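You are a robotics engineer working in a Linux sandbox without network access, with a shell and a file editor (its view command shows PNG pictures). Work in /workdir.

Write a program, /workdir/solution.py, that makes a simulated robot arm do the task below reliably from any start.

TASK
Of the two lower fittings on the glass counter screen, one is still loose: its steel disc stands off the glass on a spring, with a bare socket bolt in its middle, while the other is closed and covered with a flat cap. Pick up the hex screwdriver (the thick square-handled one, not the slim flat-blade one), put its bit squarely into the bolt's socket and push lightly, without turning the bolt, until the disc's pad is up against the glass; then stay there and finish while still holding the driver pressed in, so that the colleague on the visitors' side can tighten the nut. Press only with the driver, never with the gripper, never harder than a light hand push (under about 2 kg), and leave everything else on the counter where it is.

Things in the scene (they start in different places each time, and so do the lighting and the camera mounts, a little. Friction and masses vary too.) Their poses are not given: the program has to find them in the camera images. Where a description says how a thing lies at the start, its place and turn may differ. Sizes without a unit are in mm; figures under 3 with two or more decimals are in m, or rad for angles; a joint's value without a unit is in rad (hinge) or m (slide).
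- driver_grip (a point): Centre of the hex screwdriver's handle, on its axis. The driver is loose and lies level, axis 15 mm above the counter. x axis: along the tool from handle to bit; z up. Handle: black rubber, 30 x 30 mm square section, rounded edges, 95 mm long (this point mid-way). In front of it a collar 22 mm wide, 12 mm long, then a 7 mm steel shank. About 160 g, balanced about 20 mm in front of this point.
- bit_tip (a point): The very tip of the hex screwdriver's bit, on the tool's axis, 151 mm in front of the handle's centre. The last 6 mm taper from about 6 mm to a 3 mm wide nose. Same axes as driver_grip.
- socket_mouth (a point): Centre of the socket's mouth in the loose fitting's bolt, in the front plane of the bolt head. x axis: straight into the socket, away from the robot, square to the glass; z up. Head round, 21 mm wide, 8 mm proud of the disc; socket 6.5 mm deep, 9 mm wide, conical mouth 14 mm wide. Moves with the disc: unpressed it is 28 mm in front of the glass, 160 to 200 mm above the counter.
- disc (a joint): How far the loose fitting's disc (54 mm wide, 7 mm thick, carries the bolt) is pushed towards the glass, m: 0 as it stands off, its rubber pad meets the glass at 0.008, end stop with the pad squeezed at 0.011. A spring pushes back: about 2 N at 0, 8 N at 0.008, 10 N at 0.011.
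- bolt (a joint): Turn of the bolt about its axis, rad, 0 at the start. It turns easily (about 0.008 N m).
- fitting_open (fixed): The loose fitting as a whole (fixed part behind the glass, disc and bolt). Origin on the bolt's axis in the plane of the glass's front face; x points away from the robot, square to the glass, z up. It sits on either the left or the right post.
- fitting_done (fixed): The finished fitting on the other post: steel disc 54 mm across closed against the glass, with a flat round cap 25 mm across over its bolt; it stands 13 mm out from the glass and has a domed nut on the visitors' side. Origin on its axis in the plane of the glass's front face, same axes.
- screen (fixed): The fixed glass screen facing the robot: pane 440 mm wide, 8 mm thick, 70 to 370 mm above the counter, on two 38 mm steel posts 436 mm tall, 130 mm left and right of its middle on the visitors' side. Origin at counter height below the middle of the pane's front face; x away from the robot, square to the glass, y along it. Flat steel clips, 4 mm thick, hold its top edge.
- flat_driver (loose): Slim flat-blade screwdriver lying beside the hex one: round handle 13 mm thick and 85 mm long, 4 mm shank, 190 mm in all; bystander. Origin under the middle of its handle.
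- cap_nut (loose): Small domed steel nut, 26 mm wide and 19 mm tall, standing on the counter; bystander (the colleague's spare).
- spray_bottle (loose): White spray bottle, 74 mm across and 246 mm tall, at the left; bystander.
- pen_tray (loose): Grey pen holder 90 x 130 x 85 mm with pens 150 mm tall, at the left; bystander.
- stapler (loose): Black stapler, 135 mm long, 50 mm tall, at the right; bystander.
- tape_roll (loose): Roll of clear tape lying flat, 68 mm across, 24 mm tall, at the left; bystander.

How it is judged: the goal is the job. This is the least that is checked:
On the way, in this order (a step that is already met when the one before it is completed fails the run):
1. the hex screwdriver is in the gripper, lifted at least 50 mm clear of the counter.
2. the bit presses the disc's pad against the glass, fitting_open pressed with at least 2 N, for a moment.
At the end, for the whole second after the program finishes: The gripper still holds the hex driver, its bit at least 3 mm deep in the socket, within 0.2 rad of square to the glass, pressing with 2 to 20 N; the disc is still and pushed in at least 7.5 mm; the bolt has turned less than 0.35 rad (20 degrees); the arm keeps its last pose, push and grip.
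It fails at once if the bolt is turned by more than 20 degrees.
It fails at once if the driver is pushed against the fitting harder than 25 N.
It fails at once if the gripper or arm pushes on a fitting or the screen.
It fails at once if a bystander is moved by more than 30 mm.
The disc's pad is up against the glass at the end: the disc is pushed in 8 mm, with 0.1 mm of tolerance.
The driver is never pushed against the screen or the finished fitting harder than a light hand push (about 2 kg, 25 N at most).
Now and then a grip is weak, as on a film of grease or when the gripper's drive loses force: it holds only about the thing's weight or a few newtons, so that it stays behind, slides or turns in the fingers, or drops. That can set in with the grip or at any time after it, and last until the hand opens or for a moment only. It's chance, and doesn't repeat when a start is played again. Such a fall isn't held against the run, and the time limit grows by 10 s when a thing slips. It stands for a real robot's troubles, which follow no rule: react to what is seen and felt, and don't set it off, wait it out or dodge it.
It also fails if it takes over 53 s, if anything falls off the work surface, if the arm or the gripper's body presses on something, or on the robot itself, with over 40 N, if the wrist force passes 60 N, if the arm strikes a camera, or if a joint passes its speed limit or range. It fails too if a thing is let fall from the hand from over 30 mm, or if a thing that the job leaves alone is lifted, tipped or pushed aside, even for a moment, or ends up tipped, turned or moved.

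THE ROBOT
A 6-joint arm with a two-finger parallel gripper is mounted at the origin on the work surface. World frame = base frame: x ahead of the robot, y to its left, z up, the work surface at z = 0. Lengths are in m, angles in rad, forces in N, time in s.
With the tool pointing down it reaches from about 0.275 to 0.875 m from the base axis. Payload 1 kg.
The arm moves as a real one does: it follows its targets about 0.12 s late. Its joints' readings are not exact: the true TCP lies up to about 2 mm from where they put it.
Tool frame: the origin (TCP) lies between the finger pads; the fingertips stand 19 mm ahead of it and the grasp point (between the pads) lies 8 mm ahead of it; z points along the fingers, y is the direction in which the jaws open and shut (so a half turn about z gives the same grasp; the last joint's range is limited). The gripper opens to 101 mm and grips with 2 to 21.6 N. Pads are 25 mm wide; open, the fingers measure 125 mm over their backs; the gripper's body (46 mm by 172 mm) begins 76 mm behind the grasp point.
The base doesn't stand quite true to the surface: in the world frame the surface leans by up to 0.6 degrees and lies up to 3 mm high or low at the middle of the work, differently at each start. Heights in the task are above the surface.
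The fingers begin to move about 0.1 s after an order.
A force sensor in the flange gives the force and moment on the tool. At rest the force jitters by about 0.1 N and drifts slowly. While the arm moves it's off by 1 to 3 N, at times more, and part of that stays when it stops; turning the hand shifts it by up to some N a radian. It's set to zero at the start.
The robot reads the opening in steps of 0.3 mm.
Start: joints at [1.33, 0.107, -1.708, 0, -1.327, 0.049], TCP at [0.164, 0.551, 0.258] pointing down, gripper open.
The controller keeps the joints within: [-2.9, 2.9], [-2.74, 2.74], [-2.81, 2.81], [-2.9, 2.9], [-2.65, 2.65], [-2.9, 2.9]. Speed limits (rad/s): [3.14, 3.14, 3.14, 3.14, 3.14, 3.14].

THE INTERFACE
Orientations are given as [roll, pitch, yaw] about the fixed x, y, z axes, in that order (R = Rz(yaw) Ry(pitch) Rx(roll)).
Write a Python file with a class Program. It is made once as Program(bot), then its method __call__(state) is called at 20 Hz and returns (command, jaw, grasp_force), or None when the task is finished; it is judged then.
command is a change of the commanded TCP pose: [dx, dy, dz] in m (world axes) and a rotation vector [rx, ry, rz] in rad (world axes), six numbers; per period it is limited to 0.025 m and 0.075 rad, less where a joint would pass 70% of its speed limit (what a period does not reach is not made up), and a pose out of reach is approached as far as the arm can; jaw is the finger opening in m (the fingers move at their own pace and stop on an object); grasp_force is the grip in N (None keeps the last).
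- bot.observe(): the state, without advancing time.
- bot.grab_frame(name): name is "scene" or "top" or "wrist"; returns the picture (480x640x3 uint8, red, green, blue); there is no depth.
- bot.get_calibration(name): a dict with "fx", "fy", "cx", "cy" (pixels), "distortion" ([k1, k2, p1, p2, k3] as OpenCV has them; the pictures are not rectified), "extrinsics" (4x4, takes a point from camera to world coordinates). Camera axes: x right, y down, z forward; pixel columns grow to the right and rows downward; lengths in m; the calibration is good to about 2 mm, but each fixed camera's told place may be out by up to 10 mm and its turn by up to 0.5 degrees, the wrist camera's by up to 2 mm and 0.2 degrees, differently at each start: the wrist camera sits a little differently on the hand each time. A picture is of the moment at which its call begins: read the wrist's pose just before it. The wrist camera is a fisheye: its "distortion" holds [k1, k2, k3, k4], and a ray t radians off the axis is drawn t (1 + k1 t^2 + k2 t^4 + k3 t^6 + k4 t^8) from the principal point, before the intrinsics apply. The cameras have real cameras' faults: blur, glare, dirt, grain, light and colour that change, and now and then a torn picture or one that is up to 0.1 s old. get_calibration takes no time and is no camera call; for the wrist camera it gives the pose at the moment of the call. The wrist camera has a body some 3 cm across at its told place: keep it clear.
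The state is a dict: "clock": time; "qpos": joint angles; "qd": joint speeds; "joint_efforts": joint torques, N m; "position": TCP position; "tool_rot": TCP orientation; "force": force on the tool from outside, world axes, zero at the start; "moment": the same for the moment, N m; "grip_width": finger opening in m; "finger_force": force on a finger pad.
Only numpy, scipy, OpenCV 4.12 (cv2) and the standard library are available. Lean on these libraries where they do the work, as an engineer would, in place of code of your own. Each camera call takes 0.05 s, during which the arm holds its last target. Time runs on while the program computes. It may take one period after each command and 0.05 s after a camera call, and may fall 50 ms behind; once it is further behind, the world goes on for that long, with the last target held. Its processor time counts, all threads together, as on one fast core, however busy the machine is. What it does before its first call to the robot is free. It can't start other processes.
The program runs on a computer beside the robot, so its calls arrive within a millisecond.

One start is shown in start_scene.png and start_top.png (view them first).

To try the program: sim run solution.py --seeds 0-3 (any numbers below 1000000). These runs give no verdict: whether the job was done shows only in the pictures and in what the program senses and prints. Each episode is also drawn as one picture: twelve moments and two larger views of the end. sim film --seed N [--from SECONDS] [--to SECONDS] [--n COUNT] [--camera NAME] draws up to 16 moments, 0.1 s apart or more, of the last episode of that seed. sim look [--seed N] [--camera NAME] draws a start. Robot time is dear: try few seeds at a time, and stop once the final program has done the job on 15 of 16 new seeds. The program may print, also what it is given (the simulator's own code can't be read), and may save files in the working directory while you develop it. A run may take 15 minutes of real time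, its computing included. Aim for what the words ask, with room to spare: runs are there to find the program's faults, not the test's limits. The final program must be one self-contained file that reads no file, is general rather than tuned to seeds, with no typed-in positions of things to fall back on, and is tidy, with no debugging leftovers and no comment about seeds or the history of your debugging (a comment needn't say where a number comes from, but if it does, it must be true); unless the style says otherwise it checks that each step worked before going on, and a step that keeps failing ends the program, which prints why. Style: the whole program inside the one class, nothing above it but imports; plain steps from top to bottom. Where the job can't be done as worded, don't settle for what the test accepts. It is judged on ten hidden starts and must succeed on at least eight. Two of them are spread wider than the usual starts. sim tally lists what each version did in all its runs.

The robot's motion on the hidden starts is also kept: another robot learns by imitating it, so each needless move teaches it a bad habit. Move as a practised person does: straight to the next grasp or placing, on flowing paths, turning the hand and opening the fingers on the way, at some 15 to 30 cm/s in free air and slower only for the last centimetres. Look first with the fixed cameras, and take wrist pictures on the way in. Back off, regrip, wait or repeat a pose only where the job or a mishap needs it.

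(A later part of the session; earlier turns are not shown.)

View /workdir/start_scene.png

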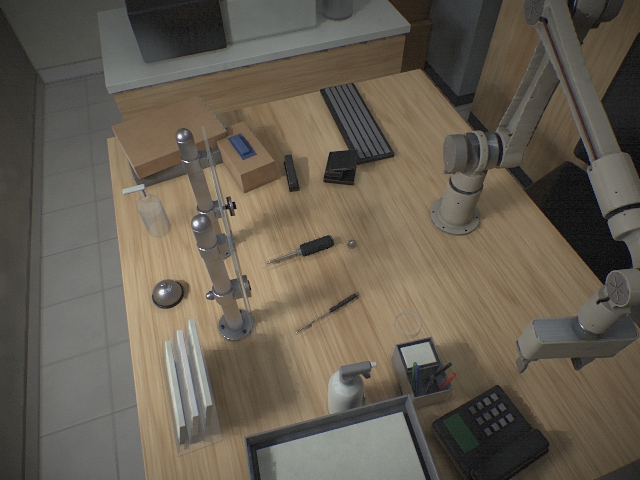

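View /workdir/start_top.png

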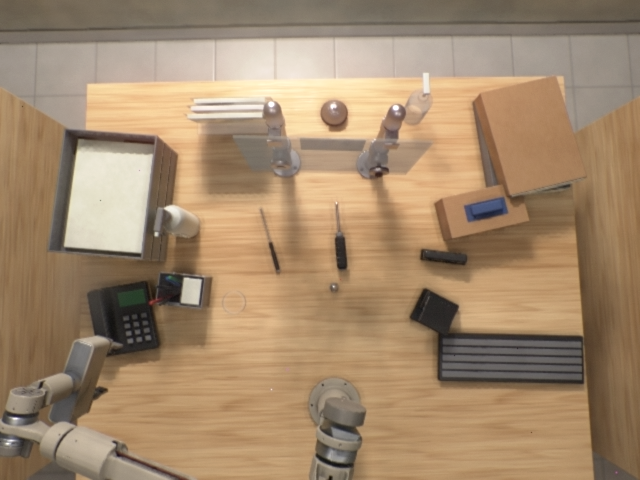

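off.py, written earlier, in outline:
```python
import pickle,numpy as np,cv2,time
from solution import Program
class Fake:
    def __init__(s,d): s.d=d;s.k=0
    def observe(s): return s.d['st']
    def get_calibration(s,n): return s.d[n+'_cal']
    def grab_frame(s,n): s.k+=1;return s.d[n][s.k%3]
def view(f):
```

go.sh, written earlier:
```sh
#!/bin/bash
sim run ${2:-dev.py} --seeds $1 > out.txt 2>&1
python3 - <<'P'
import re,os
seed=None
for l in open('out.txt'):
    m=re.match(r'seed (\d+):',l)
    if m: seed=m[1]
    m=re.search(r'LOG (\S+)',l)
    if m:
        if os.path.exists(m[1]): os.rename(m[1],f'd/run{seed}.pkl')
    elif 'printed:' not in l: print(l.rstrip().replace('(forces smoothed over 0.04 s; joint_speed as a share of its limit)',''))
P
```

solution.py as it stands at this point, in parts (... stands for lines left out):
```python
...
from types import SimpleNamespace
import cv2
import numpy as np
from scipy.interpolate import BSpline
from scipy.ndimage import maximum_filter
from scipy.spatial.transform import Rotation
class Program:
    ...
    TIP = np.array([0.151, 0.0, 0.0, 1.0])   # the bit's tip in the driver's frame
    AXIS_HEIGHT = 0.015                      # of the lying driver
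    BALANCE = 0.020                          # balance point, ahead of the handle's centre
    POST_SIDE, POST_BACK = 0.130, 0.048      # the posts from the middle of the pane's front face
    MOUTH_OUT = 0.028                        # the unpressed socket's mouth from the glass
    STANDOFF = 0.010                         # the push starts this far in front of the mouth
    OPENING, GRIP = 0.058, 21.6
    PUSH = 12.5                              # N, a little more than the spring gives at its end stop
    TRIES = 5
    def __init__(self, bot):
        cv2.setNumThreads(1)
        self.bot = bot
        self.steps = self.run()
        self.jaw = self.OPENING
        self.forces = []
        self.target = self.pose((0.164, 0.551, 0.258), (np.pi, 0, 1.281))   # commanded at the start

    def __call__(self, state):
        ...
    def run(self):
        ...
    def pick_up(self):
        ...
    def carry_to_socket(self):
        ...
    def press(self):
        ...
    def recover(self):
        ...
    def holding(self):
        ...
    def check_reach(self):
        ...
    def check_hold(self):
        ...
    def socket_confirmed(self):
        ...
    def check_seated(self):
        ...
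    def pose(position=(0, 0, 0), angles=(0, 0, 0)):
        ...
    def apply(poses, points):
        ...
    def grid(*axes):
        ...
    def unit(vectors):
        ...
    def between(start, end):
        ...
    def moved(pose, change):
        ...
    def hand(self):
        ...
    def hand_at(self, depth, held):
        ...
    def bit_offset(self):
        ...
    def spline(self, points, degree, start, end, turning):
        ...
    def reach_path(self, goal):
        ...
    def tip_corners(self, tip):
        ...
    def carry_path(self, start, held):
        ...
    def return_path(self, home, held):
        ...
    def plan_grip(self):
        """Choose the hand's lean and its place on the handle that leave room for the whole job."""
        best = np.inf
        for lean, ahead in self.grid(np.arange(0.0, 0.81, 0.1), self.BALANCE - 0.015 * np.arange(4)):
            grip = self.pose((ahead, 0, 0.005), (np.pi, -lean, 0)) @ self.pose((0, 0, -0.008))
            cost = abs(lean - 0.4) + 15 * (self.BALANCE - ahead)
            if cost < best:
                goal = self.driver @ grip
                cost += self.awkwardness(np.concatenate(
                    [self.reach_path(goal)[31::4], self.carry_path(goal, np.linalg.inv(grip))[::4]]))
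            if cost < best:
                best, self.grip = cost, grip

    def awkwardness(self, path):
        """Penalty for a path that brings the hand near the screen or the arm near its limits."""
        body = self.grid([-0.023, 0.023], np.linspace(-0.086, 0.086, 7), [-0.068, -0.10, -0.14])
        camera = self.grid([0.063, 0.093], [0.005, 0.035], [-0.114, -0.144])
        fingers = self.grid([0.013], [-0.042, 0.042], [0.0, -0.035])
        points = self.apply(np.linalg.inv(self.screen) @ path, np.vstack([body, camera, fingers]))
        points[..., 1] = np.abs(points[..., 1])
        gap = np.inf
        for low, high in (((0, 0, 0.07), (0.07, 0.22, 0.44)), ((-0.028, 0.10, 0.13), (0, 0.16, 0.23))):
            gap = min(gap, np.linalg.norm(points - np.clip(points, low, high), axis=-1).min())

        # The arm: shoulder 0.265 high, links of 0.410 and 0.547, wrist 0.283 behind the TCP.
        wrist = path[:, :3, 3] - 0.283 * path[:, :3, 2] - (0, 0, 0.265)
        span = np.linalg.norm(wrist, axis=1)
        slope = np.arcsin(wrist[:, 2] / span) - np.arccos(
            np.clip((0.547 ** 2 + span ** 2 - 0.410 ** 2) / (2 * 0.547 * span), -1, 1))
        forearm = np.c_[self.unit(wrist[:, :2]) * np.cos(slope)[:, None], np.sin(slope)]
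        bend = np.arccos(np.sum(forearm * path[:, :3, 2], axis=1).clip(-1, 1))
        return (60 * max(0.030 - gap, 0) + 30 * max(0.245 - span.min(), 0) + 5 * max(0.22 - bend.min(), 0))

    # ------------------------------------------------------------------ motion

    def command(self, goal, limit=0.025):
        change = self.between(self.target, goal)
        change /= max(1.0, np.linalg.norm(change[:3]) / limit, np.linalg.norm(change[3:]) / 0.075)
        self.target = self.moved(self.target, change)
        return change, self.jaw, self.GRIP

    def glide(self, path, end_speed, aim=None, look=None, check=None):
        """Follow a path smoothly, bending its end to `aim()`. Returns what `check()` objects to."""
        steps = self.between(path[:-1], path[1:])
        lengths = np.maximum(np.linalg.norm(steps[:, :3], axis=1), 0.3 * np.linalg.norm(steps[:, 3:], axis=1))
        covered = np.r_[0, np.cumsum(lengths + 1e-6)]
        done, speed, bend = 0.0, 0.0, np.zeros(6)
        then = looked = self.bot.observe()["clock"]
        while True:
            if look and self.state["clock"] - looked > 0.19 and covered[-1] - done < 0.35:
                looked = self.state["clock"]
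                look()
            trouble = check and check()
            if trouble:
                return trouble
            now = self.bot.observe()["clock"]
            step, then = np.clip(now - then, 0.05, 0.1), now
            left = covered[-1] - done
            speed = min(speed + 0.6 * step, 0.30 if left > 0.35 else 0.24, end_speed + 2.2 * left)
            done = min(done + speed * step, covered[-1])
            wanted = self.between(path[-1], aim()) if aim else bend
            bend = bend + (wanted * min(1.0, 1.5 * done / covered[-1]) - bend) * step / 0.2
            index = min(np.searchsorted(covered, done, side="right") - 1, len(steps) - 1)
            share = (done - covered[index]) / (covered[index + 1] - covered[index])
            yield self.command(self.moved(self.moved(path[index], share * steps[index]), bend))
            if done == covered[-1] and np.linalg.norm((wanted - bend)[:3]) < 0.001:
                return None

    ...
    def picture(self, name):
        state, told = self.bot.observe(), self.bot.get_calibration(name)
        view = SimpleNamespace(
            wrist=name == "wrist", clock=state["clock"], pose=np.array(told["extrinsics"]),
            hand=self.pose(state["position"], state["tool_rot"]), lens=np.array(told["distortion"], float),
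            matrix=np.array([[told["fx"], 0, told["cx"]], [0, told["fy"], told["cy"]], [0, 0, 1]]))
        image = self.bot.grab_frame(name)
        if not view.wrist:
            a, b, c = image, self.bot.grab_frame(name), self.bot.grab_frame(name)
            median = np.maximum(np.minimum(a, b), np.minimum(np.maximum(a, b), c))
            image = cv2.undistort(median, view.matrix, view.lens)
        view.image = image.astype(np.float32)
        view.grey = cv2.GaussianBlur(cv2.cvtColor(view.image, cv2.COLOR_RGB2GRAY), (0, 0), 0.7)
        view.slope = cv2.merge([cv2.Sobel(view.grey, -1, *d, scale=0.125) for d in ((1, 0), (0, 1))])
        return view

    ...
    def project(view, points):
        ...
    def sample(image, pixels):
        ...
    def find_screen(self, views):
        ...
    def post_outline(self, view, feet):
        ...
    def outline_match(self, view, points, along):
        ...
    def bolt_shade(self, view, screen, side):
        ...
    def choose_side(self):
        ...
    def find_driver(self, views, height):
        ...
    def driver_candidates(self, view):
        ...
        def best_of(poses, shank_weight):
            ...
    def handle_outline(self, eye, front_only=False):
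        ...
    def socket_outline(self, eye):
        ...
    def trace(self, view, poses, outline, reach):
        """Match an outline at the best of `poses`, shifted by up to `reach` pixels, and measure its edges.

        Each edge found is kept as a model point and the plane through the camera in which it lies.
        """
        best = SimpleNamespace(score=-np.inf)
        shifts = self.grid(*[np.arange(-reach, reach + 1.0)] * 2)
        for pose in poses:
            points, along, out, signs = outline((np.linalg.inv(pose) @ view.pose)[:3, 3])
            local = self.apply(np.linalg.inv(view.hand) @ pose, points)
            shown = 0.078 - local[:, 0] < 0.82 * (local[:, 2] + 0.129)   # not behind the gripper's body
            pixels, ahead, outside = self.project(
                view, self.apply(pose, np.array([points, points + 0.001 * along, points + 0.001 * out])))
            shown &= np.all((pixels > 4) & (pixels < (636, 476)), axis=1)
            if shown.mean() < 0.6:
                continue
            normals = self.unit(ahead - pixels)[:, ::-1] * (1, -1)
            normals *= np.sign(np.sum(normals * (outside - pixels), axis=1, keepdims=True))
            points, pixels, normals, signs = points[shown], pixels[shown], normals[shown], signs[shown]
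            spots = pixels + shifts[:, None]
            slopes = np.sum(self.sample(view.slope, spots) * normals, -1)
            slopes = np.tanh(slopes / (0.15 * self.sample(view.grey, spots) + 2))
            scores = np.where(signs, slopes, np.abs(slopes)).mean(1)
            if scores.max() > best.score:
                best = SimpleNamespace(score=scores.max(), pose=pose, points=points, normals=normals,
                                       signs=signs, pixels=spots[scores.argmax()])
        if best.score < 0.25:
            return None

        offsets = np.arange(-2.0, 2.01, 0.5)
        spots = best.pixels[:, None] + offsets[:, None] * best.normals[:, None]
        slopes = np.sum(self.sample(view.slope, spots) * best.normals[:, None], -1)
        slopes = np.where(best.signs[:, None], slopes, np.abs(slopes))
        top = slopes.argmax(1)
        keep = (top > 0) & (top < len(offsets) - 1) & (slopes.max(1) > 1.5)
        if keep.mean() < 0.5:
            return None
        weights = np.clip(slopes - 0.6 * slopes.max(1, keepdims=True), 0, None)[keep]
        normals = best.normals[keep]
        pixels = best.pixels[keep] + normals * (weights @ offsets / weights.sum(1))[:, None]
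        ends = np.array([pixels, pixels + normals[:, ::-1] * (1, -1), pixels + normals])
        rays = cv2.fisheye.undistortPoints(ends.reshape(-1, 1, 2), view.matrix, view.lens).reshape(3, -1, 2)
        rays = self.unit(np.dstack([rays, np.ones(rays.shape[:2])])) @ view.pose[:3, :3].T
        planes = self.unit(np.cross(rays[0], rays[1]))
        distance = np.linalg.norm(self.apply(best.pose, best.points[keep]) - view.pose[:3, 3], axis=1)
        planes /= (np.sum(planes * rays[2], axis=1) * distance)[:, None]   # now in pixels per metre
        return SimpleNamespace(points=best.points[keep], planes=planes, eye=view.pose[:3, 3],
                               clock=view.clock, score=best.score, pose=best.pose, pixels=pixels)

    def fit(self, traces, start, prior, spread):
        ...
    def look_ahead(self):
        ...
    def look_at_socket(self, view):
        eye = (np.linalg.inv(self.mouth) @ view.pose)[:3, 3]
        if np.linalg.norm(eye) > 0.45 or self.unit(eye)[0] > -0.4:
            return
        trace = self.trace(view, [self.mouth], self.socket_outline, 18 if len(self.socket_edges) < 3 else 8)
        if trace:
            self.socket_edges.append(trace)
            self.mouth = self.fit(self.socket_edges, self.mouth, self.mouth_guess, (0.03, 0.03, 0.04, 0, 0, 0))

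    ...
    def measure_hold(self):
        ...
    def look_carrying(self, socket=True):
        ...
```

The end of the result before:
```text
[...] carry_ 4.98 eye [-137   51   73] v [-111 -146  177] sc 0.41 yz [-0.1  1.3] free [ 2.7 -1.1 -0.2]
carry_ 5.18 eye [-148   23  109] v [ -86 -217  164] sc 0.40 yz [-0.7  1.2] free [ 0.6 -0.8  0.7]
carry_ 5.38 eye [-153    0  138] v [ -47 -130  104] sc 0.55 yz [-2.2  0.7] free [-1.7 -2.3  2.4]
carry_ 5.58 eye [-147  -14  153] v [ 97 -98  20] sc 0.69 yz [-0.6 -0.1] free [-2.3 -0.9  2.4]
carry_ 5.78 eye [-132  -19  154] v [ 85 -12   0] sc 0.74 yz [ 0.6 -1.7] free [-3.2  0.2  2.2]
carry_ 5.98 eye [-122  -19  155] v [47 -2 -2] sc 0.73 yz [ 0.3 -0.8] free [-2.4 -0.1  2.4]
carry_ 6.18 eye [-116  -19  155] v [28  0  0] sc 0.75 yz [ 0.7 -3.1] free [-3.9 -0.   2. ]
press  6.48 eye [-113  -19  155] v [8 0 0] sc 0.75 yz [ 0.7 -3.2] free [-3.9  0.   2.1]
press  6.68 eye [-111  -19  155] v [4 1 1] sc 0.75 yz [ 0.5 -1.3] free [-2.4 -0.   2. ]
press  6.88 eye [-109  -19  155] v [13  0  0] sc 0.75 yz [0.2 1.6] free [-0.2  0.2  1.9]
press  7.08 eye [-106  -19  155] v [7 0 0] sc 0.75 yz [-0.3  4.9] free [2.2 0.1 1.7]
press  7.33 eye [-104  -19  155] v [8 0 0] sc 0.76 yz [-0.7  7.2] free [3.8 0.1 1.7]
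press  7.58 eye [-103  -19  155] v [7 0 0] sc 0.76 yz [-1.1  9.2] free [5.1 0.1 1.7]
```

```bash
cd /workdir; cat > an3.py <<'E'
from off import *
import sys
P=Program(None);out=[]
for n in sys.argv[1:]:
    log,F=loadrun(n);W=[f for f in F if f['name']=='wrist'];H=W[-1]['held']
    k=[i for i,f in enumerate(W) if f['phase']!='pick_up'][0]
    for f in W[k-1:k+9:3]:
        v=view(f);X=np.arange(.17,-.04,-.0002);Y=np.arange(.02,-.02,-.0004)
        G=P.grid(X,Y,[0]).reshape(len(X),len(Y),3);G[...,2]=np.where(G[...,0]<.065,.015,0)
        o=P.sample(v.image,P.project(v,P.apply(v.hand@H,G)));o=255*(o/255)**.6
        for x in(.151,.0595,.0475,.03,.015,0,-.015): o[int((.17-x)/.0002),:12]=(255,0,0)
        out.append(o)
cv2.imwrite('pics/m.png',np.hstack(out)[...,::-1].astype('u1'))
E
python3 an3.py 2 3 4 5
```

View /workdir/pics/m.png

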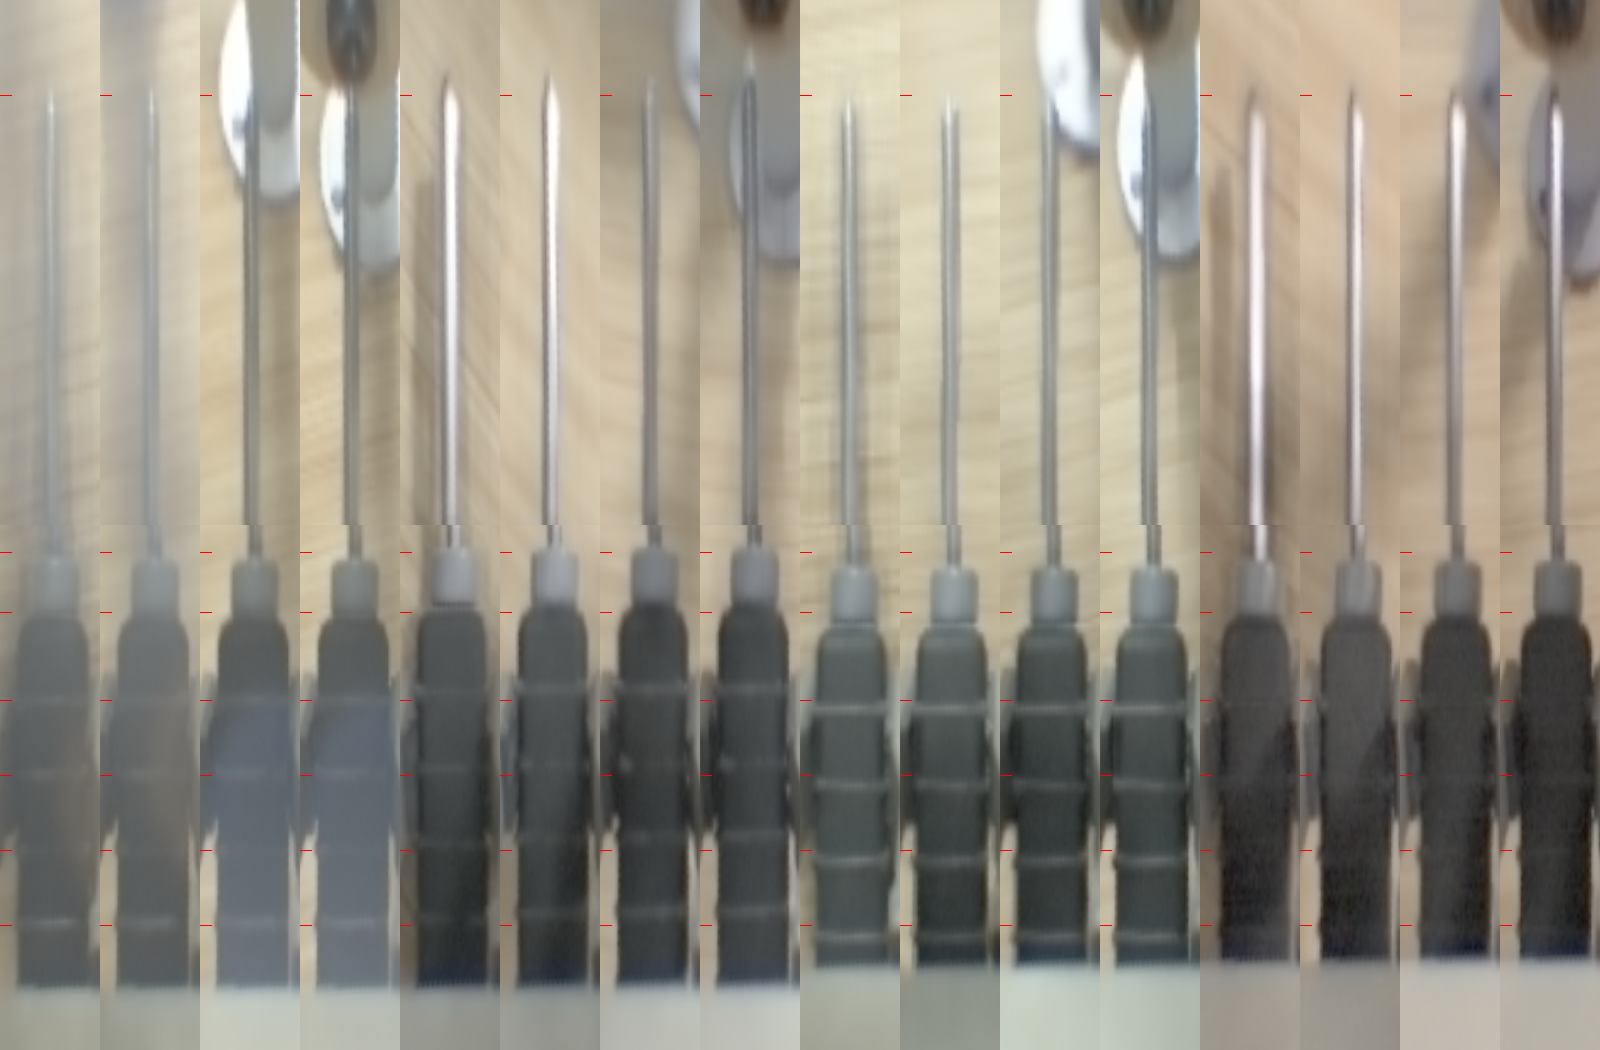

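```bash
cd /workdir; cat > tip.py <<'E'
from off import *
import sys
from scipy.ndimage import gaussian_filter1d as g1
P=Program(None)
def strip(v,pose,X,Y,z):
    return P.sample(v.image,P.project(v,P.apply(pose,P.grid(X,Y,[z]).reshape(len(X),len(Y),3))))
def peak(x,f):
    k=f.argmax();lo=hi=k
    w=np.clip(f-.6*f[k],0,None)*(np.abs(x-x[k])<.002)
    return w@x/max(w.sum(),1e-9),f[k]
def measure(v,pose,reach=.02):
    st=.0005
    # collar
    X=np.arange(.0595-reach-.022,.0595+reach+.005,st);Y=np.arange(-.02,.0201,st)
    s=strip(v,pose,X,Y,.008);wood=s[...,0]-.6*s[...,2];grey=s.mean(2)
    band=(np.abs(Y)>.005)&(np.abs(Y)<.0085)
    fr=g1(wood[:,band].mean(1),1.5,order=1);gr=g1(grey[:,np.abs(Y)<.008].mean(1),1.5,order=1)
    back=np.roll(maximum_filter(gr,7),int(.012/st))
    ok=np.abs(X-.0595)<reach
    sc=np.sqrt(fr.clip(0)*back.clip(0))*ok
    k=sc.argmax();cx,cq=peak(X,fr*(np.abs(X-X[k])<.0025))
    hx,hq=peak(X,gr*(np.abs(X-cx+.012)<.003))
    # shank
    X=np.arange(.10,.20,st);Y=np.arange(-.014,.0141,st)
    s=strip(v,pose,X,Y,0.);s=g1(s,1.5,axis=0)
    d=11
    bar=np.sqrt(np.sum((s[:,d:-d]-s[:,:-2*d])*(s[:,d:-d]-s[:,2*d:]),-1).clip(0));Yc=Y[d:-d]
    prof=s[(X>.105)&(X<.135)].mean(0)
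    edge=np.linalg.norm(g1(prof,1,axis=0,order=1),axis=1)
    ch=prof[:,0]-prof[:,2];cb=g1((ch[:-2*d]+ch[2*d:])/2-ch[d:-d],2)
    yc,yq=peak(Yc,cb)
    eb=np.sqrt(edge[d-7:-d-7]*edge[d+7:-d+7]);ye,_=peak(Yc,eb)
    yb,_=peak(Yc,g1(bar[(X>.105)&(X<.135)].mean(0),3))
    e=bar[:,np.abs(Yc-yb)<.0016].mean(1)
    lev=np.median(e[(X>.11)&(X<.14)]);c=np.tanh(e/(.5*lev+2))
    k=np.cumsum(c-.45).argmax()
    tx,tq=peak(X,-g1(c,2,order=1)*(np.abs(X-X[k])<.003))
    q=c[max(k-24,0):max(k-4,1)].mean()-c[k+4:k+24].mean() if k<len(X)-5 else 0
    return np.array([cx,hx,tx,tx-cx,yc,ye,yb])*1e3,np.array([cq,hq,yq,lev,q]),c
from scipy.ndimage import maximum_filter
if __name__=='__main__':
  np.set_printoptions(precision=1);out=[]
  for n in sys.argv[1:]:
    log,F=loadrun(n);W=[f for f in F if f['name']=='wrist'];H=W[-1]['held'];print(n)
    k=[i for i,f in enumerate(W) if f['phase']!='pick_up'][0]
    for f in W[k-1:k+12]:
        v=view(f);m,q,c=measure(v,v.hand@H);print(f['phase'][:5],m,q,(np.linalg.inv(v.hand)@v.pose)[:3,3]*1e3)
E
python3 tip.py 2 3 4 5
```

```text
2
pick_ [ 57.9  47.8 151.5  93.6  -0.5  -4.    1.5] [ 1.4  3.1 13.7 13.   1. ] [  78.    19.8 -129.8]
carry [ 57.8  47.8 151.6  93.7  -0.5  -0.5   7.9] [ 1.4  2.9 13.9 17.7  0.9] [  78.    19.8 -129.8]
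carry [ 58.4  47.3 150.3  91.9  -0.1  -0.3   0.1] [ 1.9  3.7 16.  18.   0.6] [  78.    19.8 -129.8]
carry [ 58.4  48.1 150.6  92.1  -0.   -0.1   1.5] [ 2.7  2.5 15.2 15.3  0.8] [  78.    19.8 -129.8]
carry [ 58.8  48.5 155.4  96.6  -0.5  -0.2  -0.5] [ 3.   2.1 15.2 30.1  0.4] [  78.    19.8 -129.8]
carry [ 58.7  48.6 154.8  96.1  -0.1  -0.2  -0.1] [ 3.9  1.8 16.9 32.   0.8] [  78.    19.8 -129.8]
carry [ 58.6  48.6 146.   87.4  -0.   -0.3  -0.1] [ 5.2  2.7 22.3 61.6  0.9] [  78.    19.8 -129.8]
carry [ 58.7  48.6 152.9  94.2   0.4  -0.4  -0.4] [ 5.8  2.6 18.6 58.   0.9] [  78.    19.8 -129.8]
carry [ 58.7  48.7 162.8 104.1   0.9  -0.4  -0.4] [ 5.9  2.7 15.3 47.8  0.4] [  78.    19.8 -129.8]
press [ 58.7  48.7 175.  116.3   1.6  -0.4  -0.4] [ 7.1  2.8 13.9 48.6  0.6] [  78.    19.8 -129.8]
press [ 58.6  48.8 150.6  92.    2.   -0.4   7.8] [ 7.2  2.6 12.5 83.9  1. ] [  78.    19.8 -129.8]
press [ 58.7  48.7 148.4  89.7   2.1  -0.4   7.8] [ 6.8  2.8 12.3 86.   0.9] [  78.    19.8 -129.8]
press [ 58.7  48.7 151.9  93.2   2.5  -0.4  -0.5] [ 7.   2.8 12.  76.1  0.5] [  78.    19.8 -129.8]
3
pick_ [ 59.8  50.3 151.8  92.1  -0.5  -2.3  -0.5] [  2.6   8.2  26.7 196.8   0.9] [  78.    19.8 -129.8]
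carry [ 60.   50.2 151.6  91.6  -1.   -2.9  -0.9] [  2.7   7.1  27.6 196.    0.9] [  78.    19.8 -129.8]
carry [ 60.9  50.4 152.1  91.2  -0.5   0.6  -0.9] [  5.    7.6  29.9 149.7   0.9] [  78.    19.8 -129.8]
carry [ 60.8  50.4 153.8  93.   -0.9   0.7  -0.4] [  5.4   7.6  29.9 106.4   0.9] [  78.    19.8 -129.8]
carry [ 61.1  50.6 154.8  93.8  -0.5   1.    1.9] [ 5.8  6.7 30.3 67.1  0.9] [  78.    19.8 -129.8]
carry [ 61.2  50.7 155.1  94.   -0.1  -0.4   1.3] [ 6.2  7.  30.9 58.4  0.9] [  78.    19.8 -129.8]
carry [ 61.1  50.6 154.1  93.    0.4  -0.1   0.4] [ 5.2  5.7 24.1 78.4  0.4] [  78.    19.8 -129.8]
carry [ 61.2  50.9 153.2  92.    0.4   0.1   0.4] [ 4.   5.  18.7 47.5  0.7] [  78.    19.8 -129.8]
carry [ 61.   50.7 162.7 101.8   0.    0.1   7.8] [ 4.8  6.  17.6 30.1  0.6] [  78.    19.8 -129.8]
carry [ 61.2  50.8 190.1 128.9   0.4   0.1   1. ] [ 4.6  5.7 13.5 21.9  1. ] [  78.    19.8 -129.8]
carry [ 60.8  50.7 147.   86.3   0.5   0.2   6.5] [ 5.   5.8 11.1 28.8  0.9] [  78.    19.8 -129.8]
press [ 60.9  50.6 175.2 114.2   0.5   0.2   0. ] [ 4.8  5.7  9.7 30.5  0.8] [  78.    19.8 -129.8]
press [ 60.9  50.6 174.7 113.8   0.5   0.2  -0.4] [ 4.9  5.8 10.4 40.8  0.8] [  78.    19.8 -129.8]
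4
pick_ [ 56.4  47.  152.2  95.8   0.1   0.4   0. ] [ 3.5  4.9 27.  31.1  0.8] [  78.    19.8 -129.8]
carry [ 56.6  47.2 150.7  94.1   0.    0.3  -0.4] [ 3.9  4.9 28.  34.5  0.8] [  78.    19.8 -129.8]
carry [ 56.7  47.3 151.5  94.8   0.4   0.4   0.5] [ 4.3  5.3 29.4 50.2  0.8] [  78.    19.8 -129.8]
carry [ 56.9  47.3 150.   93.1   0.4  -0.1  -0.1] [ 6.3  5.2 30.2 76.   0.8] [  78.    19.8 -129.8]
carry [ 57.   47.1 148.8  91.8   0.5  -0.1  -0.4] [ 7.1  5.9 31.6 92.4  0.8] [  78.    19.8 -129.8]
carry [ 57.1  47.1 150.4  93.3   0.5  -0.1  -0.4] [ 7.5  4.8 29.1 90.5  0.8] [  78.    19.8 -129.8]
carry [ 57.1  47.4 148.5  91.4   0.5   0.1  -0.4] [ 7.2  4.6 28.7 80.8  0. ] [  78.    19.8 -129.8]
carry [ 57.1  47.5 143.6  86.5   0.5   0.4  -0.4] [ 6.8  4.2 25.7 57.1  0.7] [  78.    19.8 -129.8]
carry [ 57.1  47.4 151.4  94.3   1.    0.4  -0.4] [ 7.5  4.3 21.4 47.9  0.8] [  78.    19.8 -129.8]
carry [ 57.1  47.5 164.5 107.4   1.1   0.4  -0.5] [ 8.1  4.3 17.7 38.2  0.3] [  78.    19.8 -129.8]
carry [ 57.1  47.5 153.7  96.7   1.5   0.4   7.8] [ 8.2  4.3 14.6 67.2  1. ] [  78.    19.8 -129.8]
press [ 57.1  47.5 149.7  92.6   2.    0.4   7.8] [  7.9   4.4  13.7 132.7   1. ] [  78.    19.8 -129.8]
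press [ 57.1  47.4 147.7  90.6   2.    0.4   7.8] [  8.9   4.8  13.9 128.3   1. ] [  78.    19.8 -129.8]
5
pick_ [ 63.1  48.7 147.1  84.   -2.6  -2.6  -2.5] [  0.8   6.1  24.5 177.5   0.8] [  78.    19.8 -129.8]
carry [ 61.3  47.7 147.4  86.1  -2.4  -1.2  -2.8] [  0.6   7.3  25.7 185.1   0.8] [  78.    19.8 -129.8]
carry [ 57.2  47.4 147.1  89.9  -2.1  -1.2  -2.9] [  1.7   7.   30.1 152.5   0.8] [  78.    19.8 -129.8]
carry [ 58.4  47.9 153.3  94.9  -1.5  -1.   -2.4] [ 3.5  5.8 29.5 89.4  0.9] [  78.    19.8 -129.8]
carry [ 58.   47.7 153.4  95.4  -1.6  -1.1  -0.1] [ 3.5  7.1 28.1 54.8  1. ] [  78.    19.8 -129.8]
carry [ 58.4  47.7 153.1  94.6  -2.5  -1.4  -2.9] [  5.1   5.9  22.2 137.6   0.6] [  78.    19.8 -129.8]
carry [ 58.6  47.7 149.   90.4  -2.   -1.   -2.5] [  5.7   5.2  21.7 137.8   1. ] [  78.    19.8 -129.8]
carry [ 58.4  47.7 151.6  93.2  -1.9  -0.9  -2.4] [  6.1   4.3  19.2 112.2   1. ] [  78.    19.8 -129.8]
carry [ 58.4  47.7 150.8  92.4  -2.   -0.9  -2.5] [  6.3   5.6  14.3 161.1   1. ] [  78.    19.8 -129.8]
carry [ 58.4  47.7 148.1  89.7  -2.5  -0.8  -2.5] [  6.3   5.1   8.4 176.4   0.7] [  78.    19.8 -129.8]
carry [ 58.3  47.7 146.7  88.4  -2.9  -0.8  -2.5] [  6.7   5.4   5.5 191.8   0.7] [  78.    19.8 -129.8]
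press [ 58.3  47.7 138.4  80.2   5.   -0.9  -2.5] [  7.3   5.8   6.2 190.6   0.7] [  78.    19.8 -129.8]
press [ 58.3  47.7 137.7  79.4   5.5  -1.   -2.5] [  6.2   5.2   6.  187.8   0.7] [  78.    19.8 -129.8]
```

```bash
cd /workdir; python3 - <<'E'
s=open('solution.py').read()
s=s.replace("""        self.target = self.pose((0.164, 0.551, 0.258), (np.pi, 0, 1.281))   # commanded at the start
""","""        self.joints = np.array([1.33, 0.107, -1.708, 0, -1.327, 0.049])   # as commanded at the start
        self.target = self.kinematics(self.joints)[0]
""")
a=s.index("    def command(self");b=s.index("    def glide")
s=s[:a]+'''    def kinematics(self, joints):
        """The TCP's pose and Jacobian. The lengths are fitted to the robot's own readings."""
        links = ((0, 0, 0.2654), (0, 0.0127, 0), (0, 0, 0.4095), (0, 0, 0.5468), (0, -0.0409, 0), (0, 0, 0.2831))
        axes = np.array([(0, 0, 1), (0, 1, 0), (0, -1, 0), (0, 0, 1), (0, -1, 0), (0, 0, 1)])
        frames = [np.eye(4)]
        for link, axis, angle in zip(links, axes, joints):
            frames.append(frames[-1] @ self.pose(link, axis * angle))
        tool = frames[-1] @ self.pose(angles=(0, 0, np.pi))
        turns = np.array([f[:3, :3] @ axis for f, axis in zip(frames[1:], axes)])
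        return tool, np.c_[np.cross(turns, (tool - frames[1:])[:, :3, 3]), turns].T

    def command(self, goal, limit=0.025):
        """One period's step towards `goal`, short enough for the controller to take all of it."""
        change = self.between(self.target, goal)
        change /= max(1.0, np.linalg.norm(change[:3]) / limit, np.linalg.norm(change[3:]) / 0.074)
        joints = self.joints
        for _ in range(2):
            tool, jacobian = self.kinematics(joints)
            joints = joints + np.linalg.lstsq(
                jacobian, self.between(tool, self.moved(self.target, change)), rcond=2e-3)[0]
        turn = np.clip(joints, -self.JOINT_RANGE, self.JOINT_RANGE) - self.joints
        self.joints = self.joints + turn / max(1.0, np.abs(turn).max() / 0.095)
        target = self.kinematics(self.joints)[0]
        change, self.target = self.between(self.target, target), target
        return change, self.jaw, self.GRIP

'''+s[b:]
s=s.replace("limit=0.025","limit=0.0245")
s=s.replace("    TRIES = 5\n","    JOINT_RANGE = np.array([2.9, 2.74, 2.81, 2.9, 2.65, 2.9]) - 0.02\n    TRIES = 5\n")
s=s.replace("0.22 - bend.min()","0.30 - bend.min()").replace("np.arange(0.0, 0.81, 0.1)","np.arange(0.0, 0.81, 0.05)")
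s=s.replace("""            self.socket_edges.append(trace)
            self.mouth = self.fit(self.socket_edges, self.mouth, self.mouth_guess, (0.03, 0.03, 0.04, 0, 0, 0))
""","""            trace.place = self.fit([trace], self.mouth, self.mouth, (0.05, 0.05, 0.05, 0, 0, 0))[:3, 3]
            self.socket_edges.append(trace)
            self.mouth = self.mouth.copy()
            self.mouth[:3, 3] = self.blend(self.socket_edges)

    def blend(self, traces):
        \"\"\"A robust mean of the places seen, trusting most the slow pictures near the latest one.\"\"\"
        places = np.array([t.place for t in traces])
        doubt = np.array([0.0006 + 0.03 * (t.speed + np.linalg.norm(t.eye - traces[-1].eye)) for t in traces])
        gaps = np.linalg.norm(places[:, None] - places, axis=2)
        place = places[(gaps / doubt).sum(1).argmin()]
        for _ in range(4):
            weights = 1 / (doubt ** 2 + 0.5 * np.sum((places - place) ** 2, axis=1))
            place = np.average(places, axis=0, weights=weights)
        return place
""")
s=s.replace("clock=view.clock, score","clock=view.clock, speed=view.speed, score")
s=s.replace("""        image = self.bot.grab_frame(name)
""","""        view.speed = np.linalg.norm(self.kinematics(state["qpos"])[1][:3] @ state["qd"])
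        image = self.bot.grab_frame(name)
""")
s=s.replace("looked > 0.19 and","looked > 0.14 and")
open('solution.py','w').write(s)
E
python3 - <<'E'
from off import *
P=Program(None);print(P.target)
log,F=loadrun(3)
print(max(np.abs(P.between(P.kinematics(l['st']['qpos'])[0],P.pose(l['st']['position'],l['st']['tool_rot']))).max() for l in log))
E
cat > probe.py <<'E'
exec(open('/workdir/dev.py').read())
Base=Program
class Program(Base):
    def press(s):
        s.phase='press'
        A=s.screen[:3,:3];off=np.array([-.01,0,0]);g=np.zeros(2)
        def go():
            G=s.hand_at(0,s.held);G[:3,3]+=A@off;return s.command(G,.003)
        for k in range(10):
            if k%2==0: s.look_carrying()
            yield go()
        z=np.mean(s.forces[-6:],0)
        for k in range(70):
            f=(np.mean(s.forces[-2:],0)-z)@A
            if -f[0]>3.2: break
            off[0]+=.0006
            if k%3==0 and k<12: s.look_carrying(socket=False)
            off[1:]+=.0002*(f[1:]-np.clip(f[1:],-.6,.6))
            yield go()
        print('contact',s.bit_offset()*1e3,f)
        s.phase='probe'
        for k in range(6):
            off[0]-=.0006;yield go()
        for ax in (2,1):
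            res=[]
            for sg in (1,-1):
                for k in range(40):
                    f=(np.mean(s.forces[-2:],0)-z)@A
                    if -sg*f[ax]>1.8 and k>3: break
                    off[ax]+=sg*.0005;yield go()
                res.append(np.r_[s.bit_offset()*1e3,off[ax]*1e3,f])
            print(ax,*res,'centre %.1f'%((res[0][ax]+res[1][ax])/2))
            for k in range(10):
                off[ax]+=(res[0][3]-res[1][3])/2e4;yield go()
        s.phase='seat'
        for k in range(50):
            f=(np.mean(s.forces[-2:],0)-z)@A
            if -f[0]>3.5: break
            off[0]+=.0004;yield go()
        print('seat',s.bit_offset()*1e3,f)
        s.look_carrying(socket=False)
E
./go.sh 0-5 probe.py
```

```text
[[ 0.286  0.958 -0.     0.164]
 [ 0.958 -0.286 -0.     0.551]
 [-0.     0.    -1.     0.257]
 [ 0.     0.     0.     1.   ]]
7.939552754909762e-05
seed 0: ran (15.96 s, 0.61 s of it while the program computed)
  peaks : {'wrist_N': 7.08, 'joint_speed': 0.32}
    pick_up 0.0-4.2 drv [412.3 278.7  18.3] d [12.2 -0.1  3.3] n11 lean 0.4 ahead 20 held [1.1 1.1 0.7]
    carry_to_socket 4.2-7.0 mouth [603.6 -51.4 189.8] d [-0.4  2.8  9.8] n21
    contact [ 9.8 -0.1 -1.6] [-3.8 -0.3  0.4]
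    2 [ 8.6 -0.2 -0.4  2.  -2.5 -0.2 -1.8] [ 10.6   0.6  -6.8 -10.5  -4.2  -0.4   2.3] centre -3.6
    1 [ 8.3  2.  -4.9  5.  -2.4 -1.8  0.4] [ 9.8 -3.4 -3.  -7.  -3.7  2.2  0.1] centre -0.7
    seat [10.  -2.9 -4.8] [-3.7 -0.2  1.3]
    Holding the disc against the glass.
seed 1: ran (18.72 s, 0.62 s of it while the program computed)
  peaks : {'wrist_N': 7.31, 'joint_speed': 0.36}
    pick_up 0.0-5.4 drv [ 467.  -235.5   17.3] d [ -9.1 -14.9   2.3] n10 lean 0.4 ahead 20 held [ 0.6 -2.8  0.7]
    carry_to_socket 5.4-8.4 mouth [593.  187.4 203. ] d [ -5.3 -11.6  23. ] n21
    contact [11.9  0.6 -2.2] [-3.6  1.1 -0.4]
    2 [11.5  0.   0.5  2.  -3.5  1.3 -1.9] [ 13.4   1.2  -6.8 -11.   -1.9   0.5   2. ] centre -3.2
    1 [11.4  6.6 -4.6  9.9  0.  -2.2  0.1] [12.   0.1 -3.6 -3.6 -0.2  2.  -0.1] centre 3.3
    seat [15.7  2.9 -6.5] [-3.5 -0.8  0. ]
    Holding the disc against the glass.
seed 2: ran (15.94 s, 0.59 s of it while the program computed)
  peaks : {'wrist_N': 5.27, 'joint_speed': 0.32}
    pick_up 0.0-4.7 drv [477.7  97.8  16. ] d [ -2.3 -14.3   1. ] n10 lean 0.4 ahead 20 held [0.3 0.8 0.8]
    carry_to_socket 4.7-6.5 mouth [677.4  94.  170.7] d [-1.8 -9.5 -9.3] n8
    contact [ 9.7 -0.3 -1.7] [-3.4  0.   0.4]
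    2 [ 8.  -0.7  1.9  5.  -2.2  0.2 -2.3] [10.6  1.4 -4.5 -8.5 -4.2 -0.5  2. ] centre -1.3
    1 [ 8.5  2.8 -2.5  6.5 -2.8 -2.3  0. ] [ 9.8 -2.5 -0.2 -6.5 -3.3  2.2 -0.5] centre 0.1
    seat [ 9.6 -2.4 -1.5] [-3.6  1.2  0.8]
    Holding the disc against the glass.
seed 3: ran (15.45 s, 0.6 s of it while the program computed)
  peaks : {'wrist_N': 5.35, 'joint_speed': 0.5}
    pick_up 0.0-4.2 drv [455.5 214.5  16.1] d [ 0.1 -1.1  1.1] n10 lean 0.4 ahead 20 held [1.2 1.  0.9]
    carry_to_socket 4.2-6.3 mouth [600.5 172.4 179.3] d [-0.3  3.8 -0.7] n23
    contact [ 5.  -0.3 -1.6] [-3.5  0.2  0.5]
    2 [ 3.3 -0.5  4.6  7.5 -2.1 -0.2 -2.2] [ 5.9  1.1 -0.5 -4.5 -3.7 -0.5  2.2] centre 2.1
    1 [ 3.6  1.7  0.8  5.  -2.2 -2.  -0. ] [ 5.1 -3.7  3.  -7.5 -3.3  2.  -0.1] centre -1.0
    seat [ 5.2 -3.2  0.8] [-3.6  0.5  1.1]
    Holding the disc against the glass.
seed 4: ran (15.8 s, 0.5 s of it while the program computed)
  peaks : {'wrist_N': 5.18, 'joint_speed': 0.31}
    pick_up 0.0-4.5 drv [431.  101.7  16.1] d [12.6 -3.7  1.1] n11 lean 0.4 ahead 20 held [3.7 0.6 0.2]
    carry_to_socket 4.5-6.8 mouth [624.8 -80.8 170.8] d [ 6.3  2.7 -9.2] n23
    contact [ 7.1  0.  -1.9] [-3.6  0.   0.7]
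    2 [ 5.7 -0.1  1.2  4.1 -2.4  0.3 -1.8] [ 8.4  0.5 -5.1 -8.9 -4.4  0.2  2.1] centre -1.9
    1 [ 6.   2.4 -3.2  5.5 -2.3 -2.2  0.3] [ 6.9 -3.1 -1.9 -6.5 -3.3  2.5 -0. ] centre -0.3
    seat [ 7.9 -2.5 -2.1] [-3.6 -0.1  0.2]
    Holding the disc against the glass.
seed 5: ran (15.71 s, 0.46 s of it while the program computed)
  peaks : {'wrist_N': 5.81, 'joint_speed': 0.5}
    pick_up 0.0-4.1 drv [408.5 181.3  16.5] d [-1.7 -4.2  1.5] n10 lean 0.4 ahead 20 held [0.8 1.5 0.8]
    carry_to_socket 4.1-6.2 mouth [526.5 104.2 181.6] d [3.3 0.6 1.6] n23
    contact [ 7.6 -0.3 -1.5] [-3.5  0.3  0.9]
    2 [ 5.7 -0.5  3.5  6.6 -2.2  0.5 -2.1] [ 8.1  1.5 -1.5 -5.4 -4.2 -0.1  2.3] centre 1.0
    1 [ 6.2  2.4 -0.2  6.6 -2.3 -2.4  0.3] [ 7.4 -3.1  1.9 -6.9 -3.4  2.1 -0. ] centre -0.3
    seat [ 8.  -2.  -0.8] [-3.6 -0.6  0.9]
    Holding the disc against the glass.
seed 0 drawn, picture: /workdir/pics/film_29_0.png
seed 1 drawn, picture: /workdir/pics/film_29_1.png
seed 2 drawn, picture: /workdir/pics/film_29_2.png
seed 3 drawn, picture: /workdir/pics/film_29_3.png
seed 4 drawn, picture: /workdir/pics/film_29_4.png
seed 5 drawn, picture: /workdir/pics/film_29_5.png
6 run
```

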